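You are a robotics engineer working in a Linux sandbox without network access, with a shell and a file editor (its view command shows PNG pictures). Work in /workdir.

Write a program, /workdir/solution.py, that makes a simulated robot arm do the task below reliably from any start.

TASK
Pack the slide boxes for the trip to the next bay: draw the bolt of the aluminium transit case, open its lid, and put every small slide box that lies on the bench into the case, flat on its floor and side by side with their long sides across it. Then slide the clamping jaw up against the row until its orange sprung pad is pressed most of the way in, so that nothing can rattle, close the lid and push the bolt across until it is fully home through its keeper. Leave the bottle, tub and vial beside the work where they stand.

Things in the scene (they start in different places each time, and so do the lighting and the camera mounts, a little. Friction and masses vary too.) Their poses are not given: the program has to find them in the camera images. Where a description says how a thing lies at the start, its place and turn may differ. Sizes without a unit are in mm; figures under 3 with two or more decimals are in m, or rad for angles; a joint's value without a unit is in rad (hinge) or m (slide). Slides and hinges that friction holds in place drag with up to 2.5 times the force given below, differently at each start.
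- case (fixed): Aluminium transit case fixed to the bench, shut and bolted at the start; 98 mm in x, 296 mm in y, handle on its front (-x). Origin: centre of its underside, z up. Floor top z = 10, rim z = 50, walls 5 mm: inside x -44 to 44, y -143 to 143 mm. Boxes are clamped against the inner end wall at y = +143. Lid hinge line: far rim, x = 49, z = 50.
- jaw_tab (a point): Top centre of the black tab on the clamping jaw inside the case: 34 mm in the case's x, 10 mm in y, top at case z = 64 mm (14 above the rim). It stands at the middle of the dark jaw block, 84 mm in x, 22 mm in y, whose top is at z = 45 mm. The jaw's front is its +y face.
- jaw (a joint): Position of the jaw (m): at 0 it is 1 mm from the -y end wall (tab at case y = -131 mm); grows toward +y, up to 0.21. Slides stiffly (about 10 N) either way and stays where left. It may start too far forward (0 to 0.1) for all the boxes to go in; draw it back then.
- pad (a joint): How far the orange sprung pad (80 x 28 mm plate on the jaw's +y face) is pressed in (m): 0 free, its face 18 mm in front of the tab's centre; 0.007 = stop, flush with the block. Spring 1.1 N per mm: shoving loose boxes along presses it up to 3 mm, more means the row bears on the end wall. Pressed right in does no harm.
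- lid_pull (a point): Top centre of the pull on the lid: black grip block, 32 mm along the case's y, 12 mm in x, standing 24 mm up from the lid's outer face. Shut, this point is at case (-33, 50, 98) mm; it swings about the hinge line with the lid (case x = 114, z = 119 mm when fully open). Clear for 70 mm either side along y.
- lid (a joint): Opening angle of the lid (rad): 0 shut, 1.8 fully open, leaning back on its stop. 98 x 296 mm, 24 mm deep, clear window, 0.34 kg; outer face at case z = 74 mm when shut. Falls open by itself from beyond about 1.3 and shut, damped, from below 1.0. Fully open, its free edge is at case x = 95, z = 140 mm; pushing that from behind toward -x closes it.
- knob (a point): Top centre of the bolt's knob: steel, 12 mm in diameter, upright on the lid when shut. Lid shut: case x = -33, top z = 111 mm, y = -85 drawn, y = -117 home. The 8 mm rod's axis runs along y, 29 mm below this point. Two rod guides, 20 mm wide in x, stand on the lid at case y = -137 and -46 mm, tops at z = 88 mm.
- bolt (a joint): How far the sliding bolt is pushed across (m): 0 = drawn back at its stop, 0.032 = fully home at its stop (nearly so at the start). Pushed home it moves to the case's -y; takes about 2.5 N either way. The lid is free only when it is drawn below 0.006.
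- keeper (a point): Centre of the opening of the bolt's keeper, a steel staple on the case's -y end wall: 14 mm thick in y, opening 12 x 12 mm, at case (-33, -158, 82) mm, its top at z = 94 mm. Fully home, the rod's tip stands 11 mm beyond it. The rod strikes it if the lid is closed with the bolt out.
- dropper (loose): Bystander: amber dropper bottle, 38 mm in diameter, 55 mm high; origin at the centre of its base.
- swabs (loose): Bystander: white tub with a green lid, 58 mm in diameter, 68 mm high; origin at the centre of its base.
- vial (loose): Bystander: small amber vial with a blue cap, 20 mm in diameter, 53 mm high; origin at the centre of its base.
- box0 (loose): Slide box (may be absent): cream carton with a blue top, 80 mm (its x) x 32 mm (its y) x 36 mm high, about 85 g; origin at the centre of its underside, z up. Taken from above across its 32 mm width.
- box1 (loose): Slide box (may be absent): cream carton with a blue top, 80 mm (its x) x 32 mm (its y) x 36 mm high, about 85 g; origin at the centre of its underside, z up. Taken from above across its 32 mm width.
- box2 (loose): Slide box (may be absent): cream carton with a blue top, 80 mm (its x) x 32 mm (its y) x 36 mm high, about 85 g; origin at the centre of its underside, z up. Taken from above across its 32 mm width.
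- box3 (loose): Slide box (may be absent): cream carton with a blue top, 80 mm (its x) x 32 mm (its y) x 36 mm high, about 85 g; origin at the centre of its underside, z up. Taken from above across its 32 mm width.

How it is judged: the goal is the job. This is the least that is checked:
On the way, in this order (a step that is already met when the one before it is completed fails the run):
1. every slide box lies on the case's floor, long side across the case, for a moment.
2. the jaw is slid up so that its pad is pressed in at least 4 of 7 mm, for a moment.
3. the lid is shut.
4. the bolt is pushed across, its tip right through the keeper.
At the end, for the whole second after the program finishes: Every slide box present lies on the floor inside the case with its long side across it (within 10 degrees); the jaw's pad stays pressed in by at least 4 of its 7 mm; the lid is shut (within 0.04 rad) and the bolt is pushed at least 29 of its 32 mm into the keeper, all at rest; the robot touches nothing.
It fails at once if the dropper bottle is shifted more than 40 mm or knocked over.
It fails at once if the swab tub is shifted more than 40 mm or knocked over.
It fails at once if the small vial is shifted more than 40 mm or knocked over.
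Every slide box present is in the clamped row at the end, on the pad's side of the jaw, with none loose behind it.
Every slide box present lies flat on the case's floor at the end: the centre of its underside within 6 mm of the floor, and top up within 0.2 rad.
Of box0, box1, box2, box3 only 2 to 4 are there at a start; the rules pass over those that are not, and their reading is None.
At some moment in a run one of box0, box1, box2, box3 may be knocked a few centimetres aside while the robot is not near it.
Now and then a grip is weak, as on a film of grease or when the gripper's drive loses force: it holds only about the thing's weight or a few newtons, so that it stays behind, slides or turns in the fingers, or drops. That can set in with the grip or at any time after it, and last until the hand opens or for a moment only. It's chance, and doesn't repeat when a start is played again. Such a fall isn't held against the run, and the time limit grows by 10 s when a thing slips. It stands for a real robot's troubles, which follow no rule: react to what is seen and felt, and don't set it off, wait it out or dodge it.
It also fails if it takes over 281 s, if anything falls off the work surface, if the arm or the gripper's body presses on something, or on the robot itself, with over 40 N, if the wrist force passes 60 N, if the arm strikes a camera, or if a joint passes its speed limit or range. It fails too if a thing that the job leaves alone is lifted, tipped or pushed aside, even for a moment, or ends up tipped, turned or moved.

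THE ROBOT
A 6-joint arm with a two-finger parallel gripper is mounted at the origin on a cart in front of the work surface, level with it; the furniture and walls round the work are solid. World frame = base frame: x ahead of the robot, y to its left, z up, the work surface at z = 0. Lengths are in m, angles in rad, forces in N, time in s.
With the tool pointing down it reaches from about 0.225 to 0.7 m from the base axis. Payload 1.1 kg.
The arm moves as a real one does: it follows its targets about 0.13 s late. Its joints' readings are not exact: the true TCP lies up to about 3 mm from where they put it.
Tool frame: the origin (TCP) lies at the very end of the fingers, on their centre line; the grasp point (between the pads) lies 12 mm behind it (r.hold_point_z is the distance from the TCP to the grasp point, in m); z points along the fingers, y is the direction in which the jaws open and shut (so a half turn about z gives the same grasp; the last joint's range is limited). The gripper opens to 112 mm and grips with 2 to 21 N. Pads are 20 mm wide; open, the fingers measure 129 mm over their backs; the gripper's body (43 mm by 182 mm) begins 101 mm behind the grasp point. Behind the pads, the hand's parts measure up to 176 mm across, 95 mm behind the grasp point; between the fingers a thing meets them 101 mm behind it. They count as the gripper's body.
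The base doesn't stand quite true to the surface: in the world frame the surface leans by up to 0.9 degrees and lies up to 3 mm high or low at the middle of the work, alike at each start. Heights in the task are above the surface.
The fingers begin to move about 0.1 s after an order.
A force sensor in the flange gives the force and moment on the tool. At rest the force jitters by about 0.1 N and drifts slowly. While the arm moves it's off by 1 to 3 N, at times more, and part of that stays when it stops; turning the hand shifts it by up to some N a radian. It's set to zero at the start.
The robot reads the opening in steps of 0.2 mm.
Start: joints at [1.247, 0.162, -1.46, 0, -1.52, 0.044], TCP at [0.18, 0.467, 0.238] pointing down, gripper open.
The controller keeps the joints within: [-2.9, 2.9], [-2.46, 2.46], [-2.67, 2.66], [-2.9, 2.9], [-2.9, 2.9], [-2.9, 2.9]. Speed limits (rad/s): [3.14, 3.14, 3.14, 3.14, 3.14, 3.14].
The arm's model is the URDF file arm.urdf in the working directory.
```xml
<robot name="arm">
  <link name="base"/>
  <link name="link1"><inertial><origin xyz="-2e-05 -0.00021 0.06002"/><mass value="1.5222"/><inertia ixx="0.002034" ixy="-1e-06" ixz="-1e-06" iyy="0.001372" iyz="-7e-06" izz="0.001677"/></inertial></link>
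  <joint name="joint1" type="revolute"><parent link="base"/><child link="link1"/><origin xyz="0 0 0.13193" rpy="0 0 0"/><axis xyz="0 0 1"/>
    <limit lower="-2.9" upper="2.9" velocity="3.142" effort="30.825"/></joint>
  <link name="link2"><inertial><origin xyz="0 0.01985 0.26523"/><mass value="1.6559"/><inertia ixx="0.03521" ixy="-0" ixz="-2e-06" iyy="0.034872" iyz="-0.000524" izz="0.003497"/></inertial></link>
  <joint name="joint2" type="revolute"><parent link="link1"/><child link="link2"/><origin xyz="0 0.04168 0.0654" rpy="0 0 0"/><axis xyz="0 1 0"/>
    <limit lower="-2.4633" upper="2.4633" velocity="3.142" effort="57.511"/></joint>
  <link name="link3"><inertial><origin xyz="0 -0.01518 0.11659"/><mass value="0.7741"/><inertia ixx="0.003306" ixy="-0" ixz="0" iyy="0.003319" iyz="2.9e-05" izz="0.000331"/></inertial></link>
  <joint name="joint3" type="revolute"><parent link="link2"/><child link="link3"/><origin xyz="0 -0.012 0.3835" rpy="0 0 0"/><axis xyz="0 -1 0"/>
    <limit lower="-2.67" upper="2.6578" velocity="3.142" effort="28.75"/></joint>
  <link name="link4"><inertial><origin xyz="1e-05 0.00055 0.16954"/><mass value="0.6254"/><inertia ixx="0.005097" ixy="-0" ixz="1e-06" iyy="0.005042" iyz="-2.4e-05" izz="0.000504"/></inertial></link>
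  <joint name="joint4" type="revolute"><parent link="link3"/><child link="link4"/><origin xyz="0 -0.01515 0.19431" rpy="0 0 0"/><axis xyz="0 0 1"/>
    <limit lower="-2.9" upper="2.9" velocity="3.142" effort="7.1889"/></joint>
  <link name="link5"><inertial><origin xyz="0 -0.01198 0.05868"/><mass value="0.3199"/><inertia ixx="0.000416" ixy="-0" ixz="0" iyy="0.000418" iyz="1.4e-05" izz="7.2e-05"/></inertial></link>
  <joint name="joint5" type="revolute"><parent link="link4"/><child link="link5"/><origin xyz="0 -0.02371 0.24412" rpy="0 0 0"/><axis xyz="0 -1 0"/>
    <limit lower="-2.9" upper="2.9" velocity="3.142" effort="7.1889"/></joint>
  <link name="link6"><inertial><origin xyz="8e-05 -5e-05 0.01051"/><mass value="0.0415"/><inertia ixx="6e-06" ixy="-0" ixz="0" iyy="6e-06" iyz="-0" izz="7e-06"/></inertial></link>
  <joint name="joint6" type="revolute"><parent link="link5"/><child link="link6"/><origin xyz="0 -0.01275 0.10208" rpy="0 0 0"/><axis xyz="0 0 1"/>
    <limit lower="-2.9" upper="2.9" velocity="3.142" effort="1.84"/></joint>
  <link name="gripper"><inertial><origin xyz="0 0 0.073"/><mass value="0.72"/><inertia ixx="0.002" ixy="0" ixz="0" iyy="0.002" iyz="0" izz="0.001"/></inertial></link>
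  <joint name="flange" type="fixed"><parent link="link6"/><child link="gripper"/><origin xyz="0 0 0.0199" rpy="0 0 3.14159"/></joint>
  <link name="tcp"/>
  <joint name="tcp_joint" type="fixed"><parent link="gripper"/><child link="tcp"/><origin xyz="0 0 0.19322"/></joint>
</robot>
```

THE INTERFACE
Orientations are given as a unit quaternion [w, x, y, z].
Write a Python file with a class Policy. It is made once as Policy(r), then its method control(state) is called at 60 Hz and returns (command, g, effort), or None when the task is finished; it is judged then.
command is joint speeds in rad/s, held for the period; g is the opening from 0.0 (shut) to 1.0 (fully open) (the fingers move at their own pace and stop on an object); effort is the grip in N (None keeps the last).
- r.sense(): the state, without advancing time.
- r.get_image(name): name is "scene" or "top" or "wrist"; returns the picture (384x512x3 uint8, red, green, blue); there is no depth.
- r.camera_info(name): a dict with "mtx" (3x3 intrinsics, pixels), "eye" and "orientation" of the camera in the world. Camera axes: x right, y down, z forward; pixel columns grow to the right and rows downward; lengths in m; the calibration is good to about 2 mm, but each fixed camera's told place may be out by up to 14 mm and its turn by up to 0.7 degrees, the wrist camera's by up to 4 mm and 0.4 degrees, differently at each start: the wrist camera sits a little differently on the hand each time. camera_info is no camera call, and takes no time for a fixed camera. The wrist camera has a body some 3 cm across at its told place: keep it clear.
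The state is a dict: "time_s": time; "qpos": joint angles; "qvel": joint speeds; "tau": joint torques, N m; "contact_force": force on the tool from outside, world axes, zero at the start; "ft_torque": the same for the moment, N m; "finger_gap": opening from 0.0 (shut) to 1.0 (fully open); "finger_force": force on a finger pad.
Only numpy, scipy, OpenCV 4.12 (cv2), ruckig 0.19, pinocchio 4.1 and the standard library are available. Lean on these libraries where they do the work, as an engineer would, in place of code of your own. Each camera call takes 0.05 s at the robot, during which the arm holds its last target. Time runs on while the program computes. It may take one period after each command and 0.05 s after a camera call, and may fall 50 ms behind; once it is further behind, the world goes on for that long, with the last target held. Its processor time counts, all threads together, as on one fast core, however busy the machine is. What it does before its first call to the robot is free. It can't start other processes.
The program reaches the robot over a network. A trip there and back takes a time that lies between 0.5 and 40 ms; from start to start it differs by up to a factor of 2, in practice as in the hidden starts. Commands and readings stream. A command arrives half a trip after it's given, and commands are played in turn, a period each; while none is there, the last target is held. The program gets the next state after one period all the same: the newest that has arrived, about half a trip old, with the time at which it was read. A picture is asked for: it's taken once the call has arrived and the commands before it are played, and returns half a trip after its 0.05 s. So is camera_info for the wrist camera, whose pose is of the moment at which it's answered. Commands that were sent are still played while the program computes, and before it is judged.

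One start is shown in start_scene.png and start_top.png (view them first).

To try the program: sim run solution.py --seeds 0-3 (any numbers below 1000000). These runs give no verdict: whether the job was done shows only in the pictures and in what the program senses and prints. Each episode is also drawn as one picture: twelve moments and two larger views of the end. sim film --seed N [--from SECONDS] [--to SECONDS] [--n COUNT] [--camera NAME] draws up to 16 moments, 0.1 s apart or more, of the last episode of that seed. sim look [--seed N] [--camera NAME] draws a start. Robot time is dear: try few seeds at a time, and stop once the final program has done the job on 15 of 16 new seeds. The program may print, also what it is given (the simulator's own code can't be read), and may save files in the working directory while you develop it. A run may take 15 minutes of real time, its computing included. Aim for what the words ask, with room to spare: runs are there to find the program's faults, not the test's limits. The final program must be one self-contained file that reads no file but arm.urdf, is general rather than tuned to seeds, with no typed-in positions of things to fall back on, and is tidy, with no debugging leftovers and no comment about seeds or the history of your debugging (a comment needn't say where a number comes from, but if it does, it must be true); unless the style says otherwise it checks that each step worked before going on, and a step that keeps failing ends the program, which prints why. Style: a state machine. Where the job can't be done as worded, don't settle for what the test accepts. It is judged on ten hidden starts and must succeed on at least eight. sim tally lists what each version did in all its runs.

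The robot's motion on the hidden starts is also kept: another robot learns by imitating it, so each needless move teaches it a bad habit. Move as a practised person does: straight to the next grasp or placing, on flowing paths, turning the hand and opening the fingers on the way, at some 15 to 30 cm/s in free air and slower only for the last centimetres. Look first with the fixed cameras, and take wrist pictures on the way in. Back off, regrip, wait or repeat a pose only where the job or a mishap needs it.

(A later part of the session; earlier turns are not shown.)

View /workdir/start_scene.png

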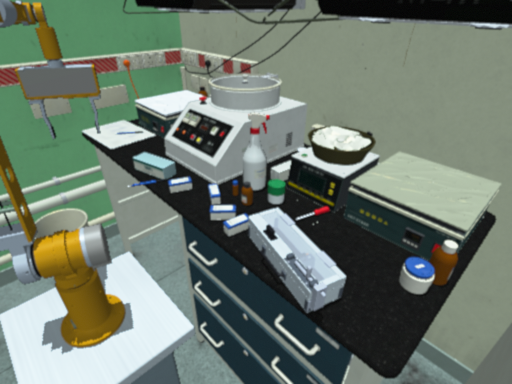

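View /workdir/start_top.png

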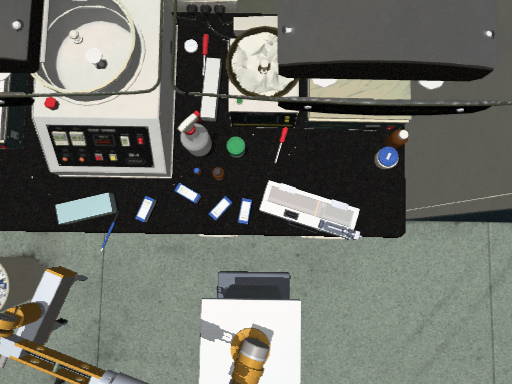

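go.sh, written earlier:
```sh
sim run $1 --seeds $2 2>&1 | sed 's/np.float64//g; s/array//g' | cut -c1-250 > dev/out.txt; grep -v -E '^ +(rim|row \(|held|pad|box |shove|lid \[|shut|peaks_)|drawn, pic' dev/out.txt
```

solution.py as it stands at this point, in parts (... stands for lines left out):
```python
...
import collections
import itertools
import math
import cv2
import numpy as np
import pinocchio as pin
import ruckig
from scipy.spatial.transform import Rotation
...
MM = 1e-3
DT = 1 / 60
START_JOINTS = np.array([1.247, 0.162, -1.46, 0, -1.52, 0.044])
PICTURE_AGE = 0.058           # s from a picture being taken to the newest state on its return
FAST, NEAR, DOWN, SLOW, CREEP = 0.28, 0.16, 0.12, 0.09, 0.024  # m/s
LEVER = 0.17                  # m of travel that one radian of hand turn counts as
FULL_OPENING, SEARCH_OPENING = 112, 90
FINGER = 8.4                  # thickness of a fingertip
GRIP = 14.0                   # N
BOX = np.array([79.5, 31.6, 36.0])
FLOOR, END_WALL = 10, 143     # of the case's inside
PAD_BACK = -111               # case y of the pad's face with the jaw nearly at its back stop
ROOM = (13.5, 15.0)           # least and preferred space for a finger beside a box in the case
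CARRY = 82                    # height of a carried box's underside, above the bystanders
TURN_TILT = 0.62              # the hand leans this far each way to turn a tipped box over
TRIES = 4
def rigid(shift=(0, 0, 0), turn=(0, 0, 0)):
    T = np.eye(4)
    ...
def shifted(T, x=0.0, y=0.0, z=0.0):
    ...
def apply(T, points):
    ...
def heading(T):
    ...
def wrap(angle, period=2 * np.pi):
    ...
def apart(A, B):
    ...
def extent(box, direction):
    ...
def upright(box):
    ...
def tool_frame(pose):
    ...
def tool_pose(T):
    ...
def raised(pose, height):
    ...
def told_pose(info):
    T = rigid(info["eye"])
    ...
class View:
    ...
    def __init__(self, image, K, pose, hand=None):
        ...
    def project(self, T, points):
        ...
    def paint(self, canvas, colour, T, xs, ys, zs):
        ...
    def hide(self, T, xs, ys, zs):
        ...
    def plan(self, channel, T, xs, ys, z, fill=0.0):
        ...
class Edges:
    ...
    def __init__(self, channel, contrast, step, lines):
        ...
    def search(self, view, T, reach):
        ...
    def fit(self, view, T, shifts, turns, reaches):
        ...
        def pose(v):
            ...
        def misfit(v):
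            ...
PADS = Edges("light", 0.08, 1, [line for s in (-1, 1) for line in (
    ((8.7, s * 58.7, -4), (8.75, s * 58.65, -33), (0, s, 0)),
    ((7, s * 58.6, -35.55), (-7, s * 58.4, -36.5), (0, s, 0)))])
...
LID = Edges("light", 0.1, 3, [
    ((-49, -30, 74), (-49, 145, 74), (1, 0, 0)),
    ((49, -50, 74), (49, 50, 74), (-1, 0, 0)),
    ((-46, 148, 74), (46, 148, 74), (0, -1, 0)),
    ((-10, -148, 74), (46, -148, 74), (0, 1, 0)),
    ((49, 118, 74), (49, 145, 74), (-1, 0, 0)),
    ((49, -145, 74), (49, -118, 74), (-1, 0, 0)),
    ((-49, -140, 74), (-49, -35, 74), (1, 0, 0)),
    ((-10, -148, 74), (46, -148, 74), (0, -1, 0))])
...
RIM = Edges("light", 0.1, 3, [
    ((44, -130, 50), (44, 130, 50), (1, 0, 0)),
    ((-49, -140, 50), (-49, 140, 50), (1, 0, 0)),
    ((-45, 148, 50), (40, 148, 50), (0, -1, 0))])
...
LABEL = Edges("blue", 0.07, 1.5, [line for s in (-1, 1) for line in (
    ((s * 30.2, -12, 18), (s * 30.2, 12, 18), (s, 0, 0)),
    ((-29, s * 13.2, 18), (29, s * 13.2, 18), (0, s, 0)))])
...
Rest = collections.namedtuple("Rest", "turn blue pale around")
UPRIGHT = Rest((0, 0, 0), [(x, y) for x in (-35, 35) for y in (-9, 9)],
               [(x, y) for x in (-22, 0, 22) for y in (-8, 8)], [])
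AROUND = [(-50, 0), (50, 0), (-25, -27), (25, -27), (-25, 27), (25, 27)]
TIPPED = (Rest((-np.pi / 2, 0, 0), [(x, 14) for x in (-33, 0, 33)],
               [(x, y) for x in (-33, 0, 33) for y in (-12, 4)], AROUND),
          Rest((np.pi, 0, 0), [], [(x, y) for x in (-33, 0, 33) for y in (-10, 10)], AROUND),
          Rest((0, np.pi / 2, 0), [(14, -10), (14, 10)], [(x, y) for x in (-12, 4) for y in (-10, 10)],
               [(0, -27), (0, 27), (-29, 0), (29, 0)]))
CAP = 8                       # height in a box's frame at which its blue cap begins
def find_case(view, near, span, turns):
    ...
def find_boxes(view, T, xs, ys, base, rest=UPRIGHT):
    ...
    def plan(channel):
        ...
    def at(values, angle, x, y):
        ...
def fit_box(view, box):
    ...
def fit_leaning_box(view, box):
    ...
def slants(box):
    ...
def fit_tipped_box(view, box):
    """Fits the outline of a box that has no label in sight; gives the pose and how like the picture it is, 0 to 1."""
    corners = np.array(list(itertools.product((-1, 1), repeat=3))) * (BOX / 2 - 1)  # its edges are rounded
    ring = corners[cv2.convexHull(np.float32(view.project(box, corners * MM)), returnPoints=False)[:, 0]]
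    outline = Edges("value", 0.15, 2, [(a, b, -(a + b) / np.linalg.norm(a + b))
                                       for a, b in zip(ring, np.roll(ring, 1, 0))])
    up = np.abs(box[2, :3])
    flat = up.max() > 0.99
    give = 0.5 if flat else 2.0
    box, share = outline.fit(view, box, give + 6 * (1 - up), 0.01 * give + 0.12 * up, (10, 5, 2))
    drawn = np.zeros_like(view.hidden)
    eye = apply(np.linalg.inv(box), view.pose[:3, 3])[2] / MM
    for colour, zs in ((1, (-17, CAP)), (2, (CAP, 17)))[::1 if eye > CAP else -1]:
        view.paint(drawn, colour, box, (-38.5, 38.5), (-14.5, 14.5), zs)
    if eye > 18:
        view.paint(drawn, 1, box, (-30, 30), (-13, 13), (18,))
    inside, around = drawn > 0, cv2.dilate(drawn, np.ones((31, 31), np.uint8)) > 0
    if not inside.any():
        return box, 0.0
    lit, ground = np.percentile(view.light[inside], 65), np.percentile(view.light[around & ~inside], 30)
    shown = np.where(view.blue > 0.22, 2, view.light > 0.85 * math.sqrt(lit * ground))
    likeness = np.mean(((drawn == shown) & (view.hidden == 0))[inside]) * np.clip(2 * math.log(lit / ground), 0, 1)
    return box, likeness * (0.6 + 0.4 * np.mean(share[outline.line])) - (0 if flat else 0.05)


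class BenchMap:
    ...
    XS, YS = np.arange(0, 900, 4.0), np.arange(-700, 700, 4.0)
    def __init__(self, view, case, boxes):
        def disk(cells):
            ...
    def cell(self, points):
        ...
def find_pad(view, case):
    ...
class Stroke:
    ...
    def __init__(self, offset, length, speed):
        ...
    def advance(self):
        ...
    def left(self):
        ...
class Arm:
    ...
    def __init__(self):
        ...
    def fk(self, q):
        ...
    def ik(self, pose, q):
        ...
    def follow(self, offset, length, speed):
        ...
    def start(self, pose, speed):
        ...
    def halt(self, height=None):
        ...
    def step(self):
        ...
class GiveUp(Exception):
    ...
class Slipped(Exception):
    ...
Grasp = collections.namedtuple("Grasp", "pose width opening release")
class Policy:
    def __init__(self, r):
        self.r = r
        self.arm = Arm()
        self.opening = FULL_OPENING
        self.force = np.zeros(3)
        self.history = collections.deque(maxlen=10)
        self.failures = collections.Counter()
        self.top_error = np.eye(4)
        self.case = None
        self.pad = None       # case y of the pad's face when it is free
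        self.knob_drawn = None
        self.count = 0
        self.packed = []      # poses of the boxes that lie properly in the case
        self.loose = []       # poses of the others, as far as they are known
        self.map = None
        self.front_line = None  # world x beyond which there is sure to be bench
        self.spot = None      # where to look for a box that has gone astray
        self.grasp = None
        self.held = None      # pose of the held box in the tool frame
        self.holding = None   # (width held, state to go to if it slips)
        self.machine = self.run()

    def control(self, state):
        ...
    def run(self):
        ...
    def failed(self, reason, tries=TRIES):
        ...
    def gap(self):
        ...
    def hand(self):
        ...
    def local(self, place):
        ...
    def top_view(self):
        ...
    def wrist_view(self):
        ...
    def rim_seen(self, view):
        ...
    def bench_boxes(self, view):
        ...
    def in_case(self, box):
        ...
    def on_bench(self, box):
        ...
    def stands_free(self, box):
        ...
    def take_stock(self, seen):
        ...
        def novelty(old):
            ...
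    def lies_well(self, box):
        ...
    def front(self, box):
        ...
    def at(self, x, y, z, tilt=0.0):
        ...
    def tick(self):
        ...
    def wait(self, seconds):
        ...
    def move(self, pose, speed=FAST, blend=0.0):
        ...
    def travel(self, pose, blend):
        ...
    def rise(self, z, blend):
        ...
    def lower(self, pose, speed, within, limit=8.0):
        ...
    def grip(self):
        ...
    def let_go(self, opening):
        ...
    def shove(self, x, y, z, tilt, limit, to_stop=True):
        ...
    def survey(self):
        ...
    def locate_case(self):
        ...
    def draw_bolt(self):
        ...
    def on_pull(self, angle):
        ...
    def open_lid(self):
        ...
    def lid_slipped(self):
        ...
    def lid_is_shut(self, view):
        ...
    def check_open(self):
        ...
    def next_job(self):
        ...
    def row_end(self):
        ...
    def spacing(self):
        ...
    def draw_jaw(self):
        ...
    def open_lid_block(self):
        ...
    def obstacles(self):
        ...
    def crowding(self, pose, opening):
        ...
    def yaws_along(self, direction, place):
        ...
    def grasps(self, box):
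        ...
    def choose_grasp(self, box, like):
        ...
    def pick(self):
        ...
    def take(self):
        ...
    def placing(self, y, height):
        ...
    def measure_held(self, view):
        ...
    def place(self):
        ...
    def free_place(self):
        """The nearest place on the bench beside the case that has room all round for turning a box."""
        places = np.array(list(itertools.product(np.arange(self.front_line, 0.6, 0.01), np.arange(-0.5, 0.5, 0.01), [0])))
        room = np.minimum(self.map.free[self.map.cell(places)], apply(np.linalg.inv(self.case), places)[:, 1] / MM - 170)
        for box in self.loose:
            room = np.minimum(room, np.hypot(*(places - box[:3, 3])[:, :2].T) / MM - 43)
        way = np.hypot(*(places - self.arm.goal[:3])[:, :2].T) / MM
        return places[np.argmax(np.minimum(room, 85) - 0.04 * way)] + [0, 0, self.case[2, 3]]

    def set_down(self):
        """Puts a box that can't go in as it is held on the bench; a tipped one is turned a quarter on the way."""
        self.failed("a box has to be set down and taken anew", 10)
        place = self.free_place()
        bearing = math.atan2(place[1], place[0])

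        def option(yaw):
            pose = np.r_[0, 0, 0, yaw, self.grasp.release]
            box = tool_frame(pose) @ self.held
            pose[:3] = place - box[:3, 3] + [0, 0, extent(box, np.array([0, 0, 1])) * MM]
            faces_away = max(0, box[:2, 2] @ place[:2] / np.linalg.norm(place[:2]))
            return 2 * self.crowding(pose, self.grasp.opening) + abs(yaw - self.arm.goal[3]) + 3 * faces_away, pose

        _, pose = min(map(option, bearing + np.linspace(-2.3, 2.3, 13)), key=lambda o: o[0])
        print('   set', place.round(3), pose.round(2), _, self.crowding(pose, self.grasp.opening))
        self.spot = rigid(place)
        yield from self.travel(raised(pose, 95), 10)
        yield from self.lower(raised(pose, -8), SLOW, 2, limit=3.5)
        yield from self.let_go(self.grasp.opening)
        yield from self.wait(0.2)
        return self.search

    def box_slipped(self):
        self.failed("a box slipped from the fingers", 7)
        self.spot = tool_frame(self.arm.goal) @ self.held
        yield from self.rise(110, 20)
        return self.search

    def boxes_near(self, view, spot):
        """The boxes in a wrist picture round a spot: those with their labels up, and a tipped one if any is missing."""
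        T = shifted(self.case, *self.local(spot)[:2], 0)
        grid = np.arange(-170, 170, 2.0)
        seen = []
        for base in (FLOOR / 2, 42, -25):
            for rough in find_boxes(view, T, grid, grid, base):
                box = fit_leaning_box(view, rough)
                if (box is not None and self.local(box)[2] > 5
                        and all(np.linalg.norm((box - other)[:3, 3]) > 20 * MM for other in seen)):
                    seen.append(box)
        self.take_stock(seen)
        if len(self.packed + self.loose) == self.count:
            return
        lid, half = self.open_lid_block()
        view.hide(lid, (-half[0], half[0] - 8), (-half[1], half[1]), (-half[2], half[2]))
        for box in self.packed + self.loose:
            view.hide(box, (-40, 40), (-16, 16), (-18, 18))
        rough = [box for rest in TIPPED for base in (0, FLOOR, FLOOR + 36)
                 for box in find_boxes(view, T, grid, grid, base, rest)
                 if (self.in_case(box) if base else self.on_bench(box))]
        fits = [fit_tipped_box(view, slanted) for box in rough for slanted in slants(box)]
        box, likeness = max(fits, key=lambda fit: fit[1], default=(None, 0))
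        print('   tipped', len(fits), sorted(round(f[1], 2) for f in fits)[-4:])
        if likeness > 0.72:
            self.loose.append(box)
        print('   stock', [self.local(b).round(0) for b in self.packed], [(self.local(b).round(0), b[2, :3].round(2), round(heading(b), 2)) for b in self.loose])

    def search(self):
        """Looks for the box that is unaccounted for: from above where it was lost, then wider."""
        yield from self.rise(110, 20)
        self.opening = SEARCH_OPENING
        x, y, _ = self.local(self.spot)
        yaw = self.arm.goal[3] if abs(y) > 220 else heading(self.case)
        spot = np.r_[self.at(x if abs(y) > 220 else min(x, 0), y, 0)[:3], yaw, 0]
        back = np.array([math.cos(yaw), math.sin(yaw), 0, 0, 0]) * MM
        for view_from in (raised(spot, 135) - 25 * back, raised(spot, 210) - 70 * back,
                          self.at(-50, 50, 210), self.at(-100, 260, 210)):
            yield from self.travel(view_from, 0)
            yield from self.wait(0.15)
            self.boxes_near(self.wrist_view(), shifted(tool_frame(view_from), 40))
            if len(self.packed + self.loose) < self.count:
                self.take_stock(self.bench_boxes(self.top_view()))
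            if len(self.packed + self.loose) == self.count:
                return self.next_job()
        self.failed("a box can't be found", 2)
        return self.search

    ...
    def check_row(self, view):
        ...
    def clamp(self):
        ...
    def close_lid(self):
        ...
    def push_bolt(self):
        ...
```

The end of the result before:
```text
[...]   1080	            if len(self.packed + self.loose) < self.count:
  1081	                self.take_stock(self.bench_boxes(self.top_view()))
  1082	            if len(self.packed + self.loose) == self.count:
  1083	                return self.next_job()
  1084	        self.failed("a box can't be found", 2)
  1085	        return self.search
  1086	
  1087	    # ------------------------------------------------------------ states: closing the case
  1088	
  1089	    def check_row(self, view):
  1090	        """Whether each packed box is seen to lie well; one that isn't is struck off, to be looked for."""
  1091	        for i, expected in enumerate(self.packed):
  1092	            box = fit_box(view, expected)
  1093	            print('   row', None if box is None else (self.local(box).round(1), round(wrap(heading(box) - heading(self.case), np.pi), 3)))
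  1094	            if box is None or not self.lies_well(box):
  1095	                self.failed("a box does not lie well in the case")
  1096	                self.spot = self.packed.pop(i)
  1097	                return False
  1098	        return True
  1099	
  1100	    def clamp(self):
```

```bash
cd /workdir && cat -n solution.py | sed -n 762,868p; cat -n solution.py | sed -n '1100,$p'
```

```bash
cd /workdir && cat dev/go.sh dev/logged.py dev/drop2.py dev/ed.py dev/t9.py; cat dev/plan.txt; sim tally | tail -30
```

```text
   762	
   763	    def lid_slipped(self):
   764	        """Sees where the lid has gone: shut again, to be taken anew, or part open, to be pushed the rest of the way."""
   765	        self.failed("the lid did not come open", 6)
   766	        self.opening = 48
   767	        x = self.local(self.arm.goal)[0]
   768	        height = 140 if x < 15 else 170
   769	        yield from self.move(self.at(min(x, 84), 50, height), FAST, 12)
   770	        yield from self.move(self.at(-40, 50, height, -0.1), FAST)
   771	        for _ in range(3):
   772	            yield from self.wait(0.3)
   773	            if self.lid_is_shut(self.wrist_view()):
   774	                return self.open_lid
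   775	        self.opening = 0
   776	        yield from self.move(self.at(-35, 50, 120), NEAR, 8)
   777	        yield from self.move(self.at(50, 50, 120), NEAR, 3)
   778	        yield from self.move(self.at(45, 45, 178), FAST, 18)
   779	        return self.check_open
   780	
   781	    def lid_is_shut(self, view):
   782	        case, share = LID.fit(view, self.case, (3, 3, 2), (0.002, 0.002, 0.005), (9, 5, 2))
   783	        print('   shut', self.local(case).round(1), share.round(2))
   784	        return np.abs(self.local(case)).max() < 6 and share[[0, 6]].max() > 0.3 and share[[1, 4, 5]].max() > 0.6
   785	
   786	    def check_open(self):
   787	        """Looks into the case: it must be open, with room before the jaw for all the boxes."""
   788	        for view_from, blend in ((self.at(5, 42, 176), 8), (self.at(-10, -30, 160), 0)):
   789	            yield from self.move(view_from, FAST, blend)
   790	            pad = find_pad(self.wrist_view(), self.case)
   791	            print('   pad', pad)
   792	            if pad and pad[1] > 5:
   793	                self.pad = pad[0] + 7
   794	                return self.next_job()
   795	        return self.lid_slipped
   796	
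   797	    def next_job(self):
   798	        if len(self.packed) == self.count:
   799	            return self.clamp
   800	        if not self.loose:
   801	            return self.search
   802	        return self.pick if self.spacing() >= ROOM[0] else self.draw_jaw
   803	
   804	    def row_end(self):
   805	        return min(map(self.front, self.packed), default=END_WALL)
   806	
   807	    def spacing(self):
   808	        """The space that can be left on either side of each box still to go in."""
   809	        left = self.count - len(self.packed)
   810	        return min(ROOM[1], (self.row_end() - self.pad - BOX[1] * left) / (left + 1))
   811	
   812	    def draw_jaw(self):
   813	        """Pushes the jaw back by its tab, far enough for the boxes still to go in."""
   814	        left = self.count - len(self.packed)
   815	        wanted = max(PAD_BACK - 2, self.row_end() - BOX[1] * left - (ROOM[1] + 1) * (left + 1))
   816	        self.opening = 0
   817	        y = self.pad - 13 + FINGER + 8
   818	        yield from self.travel(self.at(-5, y, 95, -0.35), 20)
   819	        if (yield from self.lower(self.at(4, y, 57, -0.35), SLOW, 5)):
   820	            yield from self.shove(4, wanted - 13 + FINGER, 57, -0.35, limit=40, to_stop=False)
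   821	        yield from self.rise(110, 10)
   822	        pad = find_pad(self.wrist_view(), self.case)
   823	        print('   pad', pad, wanted)
   824	        if pad:
   825	            self.pad = pad[0] + 7
   826	        if self.spacing() < ROOM[0]:
   827	            self.failed("the jaw did not go back far enough")
   828	        return self.next_job()
   829	
   830	    # ------------------------------------------------------------ choosing a grasp
   831	
   832	    def open_lid_block(self):
   833	        return shifted(shifted(self.case, 49, 0, 50) @ rigid(turn=(0, 1.8, 0)), -49, 0, 30), (49, 148, 30)
   834	
   835	    def obstacles(self):
   836	        """The open lid, the jaw, the walls and the known boxes, each as a frame and half sizes."""
   837	        return [self.open_lid_block(), (shifted(self.case, 0, self.pad - 14.5, 25), (42, 14.5, 25)),
   838	                *((shifted(self.case, x, 0, 25), (2.5, 148, 25)) for x in (-46.5, 46.5)),
   839	                *((shifted(self.case, 0, y, 25), (49, 2.5, 25)) for y in (-145.5, 145.5)),
   840	                *((box, BOX / 2) for box in self.packed + self.loose)]
   841	
   842	    def crowding(self, pose, opening):
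   843	        """How far (mm) the fingers, hand, camera and wrist at this pose would come within their margins of things."""
   844	        fingers = [(x, side * (opening / 2 + y), z, 1) for x in (-9, -4.5, 0, 4.5, 9) for side in (-1, 1)
   845	                   for y in (0, FINGER / 2, FINGER) for z in (0, -18, -36)]
   846	        fingers += [(x, side * (opening / 2 + 14), -62, 1) for x in (-9, 9) for side in (-1, 1)]
   847	        upper = [(x, y, z, 7) for x in (-22, 22) for y in np.linspace(-91, 91, 9) for z in (-107, -185)]
   848	        upper += [(*self.mount[:3, 3] / MM, 24), (0, 0, -230, 40), (0, 0, -310, 45)]
   849	        parts = np.array(fingers + upper)
   850	        points, margin = apply(tool_frame(pose), parts[:, :3] * MM), parts[:, 3]
   851	        depth = sum(max(0, np.max(np.min(half - np.abs(apply(np.linalg.inv(frame), points)) / MM, 1) + margin))
   852	                    for frame, half in self.obstacles())
   853	        cell, n = self.map.cell(points), len(fingers)
   854	        low = np.max(6 - self.map.low[cell][:n])
   855	        tall = np.max((margin + 8 - self.map.tall[cell])[n:])
   856	        # The map has no heights, so it counts for less with the hand upright, when only its top is over things.
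   857	        return depth + max(0, low) + max(0, tall) * (0.25 if abs(pose[4]) < 0.5 else 1.0)
   858	
   859	    def yaws_along(self, direction, place):
   860	        """The hand's yaws, within the last joint's range at place, that have the fingers close along direction."""
   861	        bearing = math.atan2(place[1], place[0])
   862	        yaw = bearing + wrap(math.atan2(-direction[0], direction[1]) - bearing, np.pi)
   863	        return [y for y in (yaw, yaw - np.pi, yaw + np.pi) if abs(y - bearing) < 2.4]
   864	
   865	    def grasps(self, box):
   866	        """The ways to take a box from above, each with a cost for being roundabout."""
   867	        up = np.argmax(np.abs(box[2, :3]))
   868	        for axis in {0, 1, 2} - {up}:
  1100	    def clamp(self):
  1101	        """Pushes the jaw up by its tab until the pad is pressed right in."""
  1102	        self.opening = 0
  1103	        behind = 23 + FINGER + 9
  1104	        y = max(self.pad - behind, -55, min(self.local(self.arm.goal)[1] - 25, (END_WALL + self.pad) / 2 - 17))
  1105	        yield from self.move(self.at(-15, y, 125, -0.28), FAST, 6)
  1106	        view = self.wrist_view()
  1107	        if not self.check_row(view):
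  1108	            return self.search
  1109	        pad = find_pad(view, self.rim_seen(view))
  1110	        print('   pad', pad, self.pad - 7)
  1111	        if pad:
  1112	            self.pad = pad[0] + 7
  1113	        yield from self.move(self.at(0, self.pad - behind, 85, -0.28), FAST, 12)
  1114	        face = END_WALL - BOX[1] * self.count
  1115	        if not (yield from self.lower(self.at(6, self.pad - behind, 57, -0.28), SLOW, 5)):
  1116	            self.failed("the fingers did not get behind the jaw's tab")
  1117	            yield from self.rise(100, 15)
  1118	            return self.clamp
  1119	        short = yield from self.shove(6, face - 16 - FINGER, 57, -0.45, limit=44)
  1120	        yield from self.move(self.at(5, face - 32 - short, 130, -0.1), FAST, 12)
  1121	        view = self.wrist_view()
  1122	        pad = find_pad(view, self.case)
  1123	        print('   pad', pad)
  1124	        self.pad = pad[0] + 7 if pad else face + 7 - max(short, 0)
  1125	        self.packed = [shifted(self.case, 0, END_WALL - BOX[1] * (i + 0.5), FLOOR + 18) for i in range(self.count)]
  1126	        if not self.check_row(view):
  1127	            return self.search
  1128	        if not -7 < short < 4 or (pad and pad[1] > 2.5):
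  1129	            self.failed("the pad is not pressed in")
  1130	            return self.clamp
  1131	        return self.close_lid
  1132	
  1133	    def close_lid(self):
  1134	        """Reaches over the lid and pushes it from behind until it falls shut."""
  1135	        self.opening = 0
  1136	        yield from self.move(self.at(35, -5, 170), FAST, 25)
  1137	        yield from self.move(self.at(116, -5, 168), FAST, 22)
  1138	        yield from self.move(self.at(116, -5, 128), NEAR, 10)
  1139	        yield from self.move(self.at(-33, -5, 132), NEAR, 14)
  1140	        yield from self.move(self.at(-33, -62, 132), NEAR, 0)
  1141	        for _ in range(12):
  1142	            yield from self.wait(0.12)
  1143	            if self.lid_is_shut(self.wrist_view()):
  1144	                return self.push_bolt
  1145	        self.failed("the lid did not shut")
  1146	        return self.close_lid
  1147	
  1148	    def push_bolt(self):
  1149	        short = math.inf
  1150	        if (yield from self.lower(self.at(-33, -63, 101), SLOW, 8)):
  1151	            short = yield from self.shove(-33, self.local(self.knob_drawn)[1] - 32 + 6 + FINGER, 101, 0, limit=22)
  1152	        yield from self.rise(150, 0)
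  1153	        if not -5 < short < 2:
  1154	            self.failed("the bolt did not go home")
  1155	            yield from self.move(self.at(-33, -62, 135), NEAR, 5)
  1156	            return self.push_bolt
  1157	        yield from self.wait(0.1)
  1158	        return None
```

```text
sim run $1 --seeds $2 2>&1 | sed 's/np.float64//g; s/array//g' | cut -c1-250 > dev/out.txt; grep -v -E '^ +(rim|row \(|held|pad|box |shove|lid \[|shut|peaks_)|drawn, pic' dev/out.txt
import pickle
exec(open('/workdir/solution.py').read())
Inner=Policy
class Policy(Inner):
    def __init__(s,r):
        s.log=[];s.pics=[];super().__init__(r)
    @property
    def name(s):
        g=s.machine.gi_yieldfrom
        if g is not None: return g.__name__
        import sys
        f=sys._getframe();p=''
        while f and f.f_code.co_name!='run': p=f.f_code.co_name;f=f.f_back
        return p
    def wrist_view(s):
        v=super().wrist_view();s.pics.append(dict(cam='wrist',name=s.name,t=s.state['time_s'],im=v.image,K=v.K,pose=v.pose,case=s.case.copy(),shot=v.hand,mount=s.mount,gap=s.gap,hidden=v.hidden.copy(),held=getattr(s,'held',None),packed=list(s.packed),pad=s.pad,count=s.count,spot=s.spot,map=None if s.map is None else s.map.__dict__,loose=list(s.loose)));return v
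    def top_view(s):
        v=super().top_view();s.pics.append(dict(cam='top',name=s.name,t=s.state['time_s'],im=v.image,K=v.K,pose=v.pose,case=s.case));return v
    def take_stock(s,seen):
        old=list(s.loose);super().take_stock(seen)
        for b in s.loose:
            if old and s.name=='place' and min(apart(b,o) for o in old)>10: print('KNOCK seen from top',round(min(apart(b,o) for o in old)))
    def dump(s,say=1):
        tag=f'{abs(s.r.camera_info("top")["eye"][0])*1e5:.0f}';say and print('tag',tag)
        pickle.dump((s.log,s.pics),open(f'/workdir/dev/run_{tag}.pkl','wb'))
    def control(s,st):
        try: o=super().control(st)
        except Exception:
            import traceback;print(traceback.format_exc());o=None
        s.log.append(dict(st,name=s.name,target=s.arm.target.copy(),hand=s.hand,case=s.case,opening=s.opening,q=s.arm.q))
        if o is None:s.dump()
        elif s.name=='search' and s.pics[-1]['t']==st['time_s']:s.dump(0)
        return o
exec(open('/workdir/dev/logged.py').read())
Logged=Policy
class Policy(Logged):
    until=0;done=();lid=0
    def control(s,st):
        o=super().control(st)
        if o is None:return o
        k=len(s.packed);x,y,z=s.local(s.hand) if s.case is not None else (0,0,0)
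        if s.name=='open_lid' and s.holding and s.lid<2 and x>(-15,48)[s.lid] and st['time_s']>s.until+1:
            s.lid+=1;s.until=st['time_s']+.35;print('INJECT lid',round(x))
        if s.name=='place' and s.holding and k not in s.done and y<130 and z<(75,88,0,0)[k]:
            s.done+=(k,);s.until=st['time_s']+.2;print('INJECT drop',round(y),round(z))
        if st['time_s']<s.until:return o[0],.34,o[2]
        return o
s=open('solution.py').read()
def between(a,b,new):
    global s
    i=s.index(a);j=s.index(b,i) if b else len(s);s=s[:i]+new+s[j:]
def rep(a,b):
    global s
    assert s.count(a)==1,(a,s.count(a));s=s.replace(a,b)
def save(): open('solution.py','w').write(s)
import pickle,glob,numpy as np
for f in glob.glob('dev/run_*.pkl'):
    log,_=pickle.load(open(f,'rb'));L=[l for l in log if l['name']=='close_lid'][:170]
    if L:
        F=np.array([l['contact_force'] for l in L]);print(f,np.abs(F-F[5]).max(0).round(1),max(np.abs(l['qvel']).max() for l in L).round(2))
{0:185,1:135,2:290,3:110}
version 1, dev/probe.py: 8 runs, on seeds 0-7; peak wrist force 0 N, highest fall 0 mm, largest shift of a thing to be left alone 0 mm
version 2, dev/ex1.py: 3 runs, on seeds 0-2; peak wrist force 2 N, highest fall 0 mm, largest shift of a thing to be left alone 0 mm
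version 3, dev/logged.py: 1 runs, on seeds 0; peak wrist force 14 N, highest fall 0 mm, largest shift of a thing to be left alone 0 mm
version 4, dev/logged.py: 4 runs, on seeds 1-4; peak wrist force 29 N, highest fall 0 mm, largest shift of a thing to be left alone 0 mm
version 5, dev/logged.py: 4 runs, on seeds 101,109,117,132; peak wrist force 29 N, highest fall 1 mm, largest shift of a thing to be left alone 0 mm
version 6, dev/drop.py: 6 runs, on seeds 2,132; peak wrist force 62 N, highest fall 54 mm, largest shift of a thing to be left alone 8 mm
version 7, dev/logged.py: 6 runs, on seeds 200-205; peak wrist force 28 N, highest fall 0 mm, largest shift of a thing to be left alone 0 mm
version 8, dev/drop2.py: 1 runs, on seeds 1; peak wrist force 22 N, highest fall 33 mm, largest shift of a thing to be left alone 0 mm
The program as it stands hasn't run.
```

```bash
cd /workdir && cp solution.py dev/solution_prints.py && cat > dev/edit10.py <<'EOF'
exec(open('dev/ed.py').read())
import re
s=re.sub(r"^ +print\('   .*\n","",s,flags=re.M)
rep("        _, pose = min(map(option, bearing + np.linspace(-2.3, 2.3, 13)), key=lambda o: o[0])\n",
    "        pose = min(map(option, bearing + np.linspace(-2.3, 2.3, 13)), key=lambda costed: costed[0])[1]\n")
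rep("""        self.opening = FULL_OPENING
        self.force = np.zeros(3)
""","""        self.opening = FULL_OPENING
        self.state = None
        self.force = np.zeros(3)
""")
between("        self.top_error = np.eye(4)\n","        self.machine =","""        self.wrist_K = None
        self.mount = None        # pose of the wrist camera in the tool frame
        self.top = None          # the first picture from above
        self.top_error = np.eye(4)
        self.map = None
        self.front_line = None   # world x beyond which there is sure to be bench
        self.case = None
        self.pad = None          # case y of the pad's face when it is free
        self.knob_drawn = None
        self.count = 0
        self.packed = []         # poses of the boxes that lie properly in the case
        self.loose = []          # poses of the others, as far as they are known
        self.spot = None         # where the box now being dealt with was last known to be
        self.grasp = None
        self.held = None         # pose of the held box in the tool frame
        self.holding = None      # (width held, state to go to if it slips)
""")
rep("  # its edges are rounded\n","  # the carton's edges are rounded\n")
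rep("        # The map has no heights, so it counts for less with the hand upright, when only its top is over things.\n",
    "        # The map has no heights: it counts for less when the hand is upright and its body rides high.\n")
rep("""        places = np.array(list(itertools.product(np.arange(self.front_line, 0.6, 0.01), np.arange(-0.5, 0.5, 0.01), [0])))
        room = np.minimum(self.map.free[self.map.cell(places)], apply(np.linalg.inv(self.case), places)[:, 1] / MM - 170)
""","""        xs, ys = np.arange(self.front_line, 0.6, 0.01), np.arange(-0.5, 0.5, 0.01)
        places = np.array(list(itertools.product(xs, ys, [0])))
        past_case = apply(np.linalg.inv(self.case), places)[:, 1] / MM - 170
        room = np.minimum(self.map.free[self.map.cell(places)], past_case)
""")
rep('''"""The boxes in a wrist picture round a spot: those with their labels up, and a tipped one if any is missing."""''',
    '''"""Takes stock round a spot in a wrist picture: boxes with their labels up, and a tipped one if need be."""''')
s=s.replace("boxes_near","look_round")
save()
EOF
python3 dev/edit10.py; grep -n "print(" solution.py; awk 'length>120{print FILENAME": "FNR": "length}' solution.py; python3 -m pyflakes solution.py 2>&1 | head; python3 -c "import ast;ast.parse(open('solution.py').read())"; wc -l solution.py; grep -n '#' solution.py | grep -v -- '-----'
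```

```bash
cd /workdir && sh dev/go.sh dev/drop2.py 1
```

```text
497:                print(f"{self.state['time_s']:6.1f} s  {step.__name__}")
503:            print("Done: the boxes are clamped and the case is shut and bolted.")
505:            print(f"Giving up: {reason}.")
512:        print(f"          {reason}")
1148 solution.py
23:PICTURE_AGE = 0.058           # s from a picture being taken to the newest state on its return
24:FAST, NEAR, DOWN, SLOW, CREEP = 0.28, 0.16, 0.12, 0.09, 0.024  # m/s
25:LEVER = 0.17                  # m of travel that one radian of hand turn counts as
27:FINGER = 8.4                  # thickness of a fingertip
28:GRIP = 14.0                   # N
30:FLOOR, END_WALL = 10, 143     # of the case's inside
31:PAD_BACK = -111               # case y of the pad's face with the jaw nearly at its back stop
32:ROOM = (13.5, 15.0)           # least and preferred space for a finger beside a box in the case
33:CARRY = 82                    # height of a carried box's underside, above the bystanders
34:TURN_TILT = 0.62              # the hand leans this far each way to turn a tipped box over
155:        # Brightness edges are picked by ratio, which holds in shadow, and centred by difference, which holds in blur.
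191:# Where the black pads meet the fingers, in the tool frame with the gripper wide open.
195:# The outline of the shut lid, leaving out the hinges and the keeper. The keeper's end is listed both
196:# ways round: in shadow it is darker than the floor behind it.
206:# The rim of the open case.
211:# The pale label on a box's blue top. A box's frame is at its centre.
216:# How a box can lie: its turn from upright, the spots on its upper face that are blue and pale, and spots round it.
226:CAP = 8                       # height in a box's frame at which its blue cap begins
308:    corners = np.array(list(itertools.product((-1, 1), repeat=3))) * (BOX / 2 - 1)  # the carton's edges are rounded
452:# A way to take a box. release is None if it can go straight into the case, else the tilt to set it down with.
466:        self.mount = None        # pose of the wrist camera in the tool frame
467:        self.top = None          # the first picture from above
470:        self.front_line = None   # world x beyond which there is sure to be bench
472:        self.pad = None          # case y of the pad's face when it is free
475:        self.packed = []         # poses of the boxes that lie properly in the case
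476:        self.loose = []          # poses of the others, as far as they are known
477:        self.spot = None         # where the box now being dealt with was last known to be
479:        self.held = None         # pose of the held box in the tool frame
480:        self.holding = None      # (width held, state to go to if it slips)
853:        # The map has no heights: it counts for less when the hand is upright and its body rides high.
```

```text
seed 1: ran (57.51 s, 0.67 s of it while the program computed)
  peaks (forces smoothed over 0.04 s; joint_speed as a share of its limit): {'wrist_N': 25.33, 'joint_speed': 0.78}
  printed:
       0.0 s  survey
       0.0 s  locate_case
       3.3 s  draw_bolt
       5.9 s  open_lid
    INJECT lid -15
       8.6 s  lid_slipped
              the lid did not come open
      10.0 s  open_lid
    INJECT lid 49
      13.0 s  check_open
      13.4 s  pick
      14.8 s  take
      16.0 s  place
    INJECT drop 113 74
              a box met something on its way into the case
      17.8 s  box_slipped
              a box slipped from the fingers
      18.1 s  search
      18.7 s  pick
      21.1 s  take
      22.3 s  place
    INJECT drop 78 88
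      25.0 s  box_slipped
              a box slipped from the fingers
      25.3 s  search
      26.0 s  pick
      27.0 s  take
      28.5 s  set_down
              a box has to be set down and taken anew
      31.3 s  search
      32.3 s  pick
      34.1 s  take
      35.7 s  set_down
              a box has to be set down and taken anew
      38.3 s  search
      39.6 s  pick
      41.3 s  take
      42.5 s  place
      45.0 s  clamp
      51.0 s  close_lid
      53.8 s  push_bolt
    Done: the boxes are clamped and the case is shut and bolted.
    tag 37001
1 run
```

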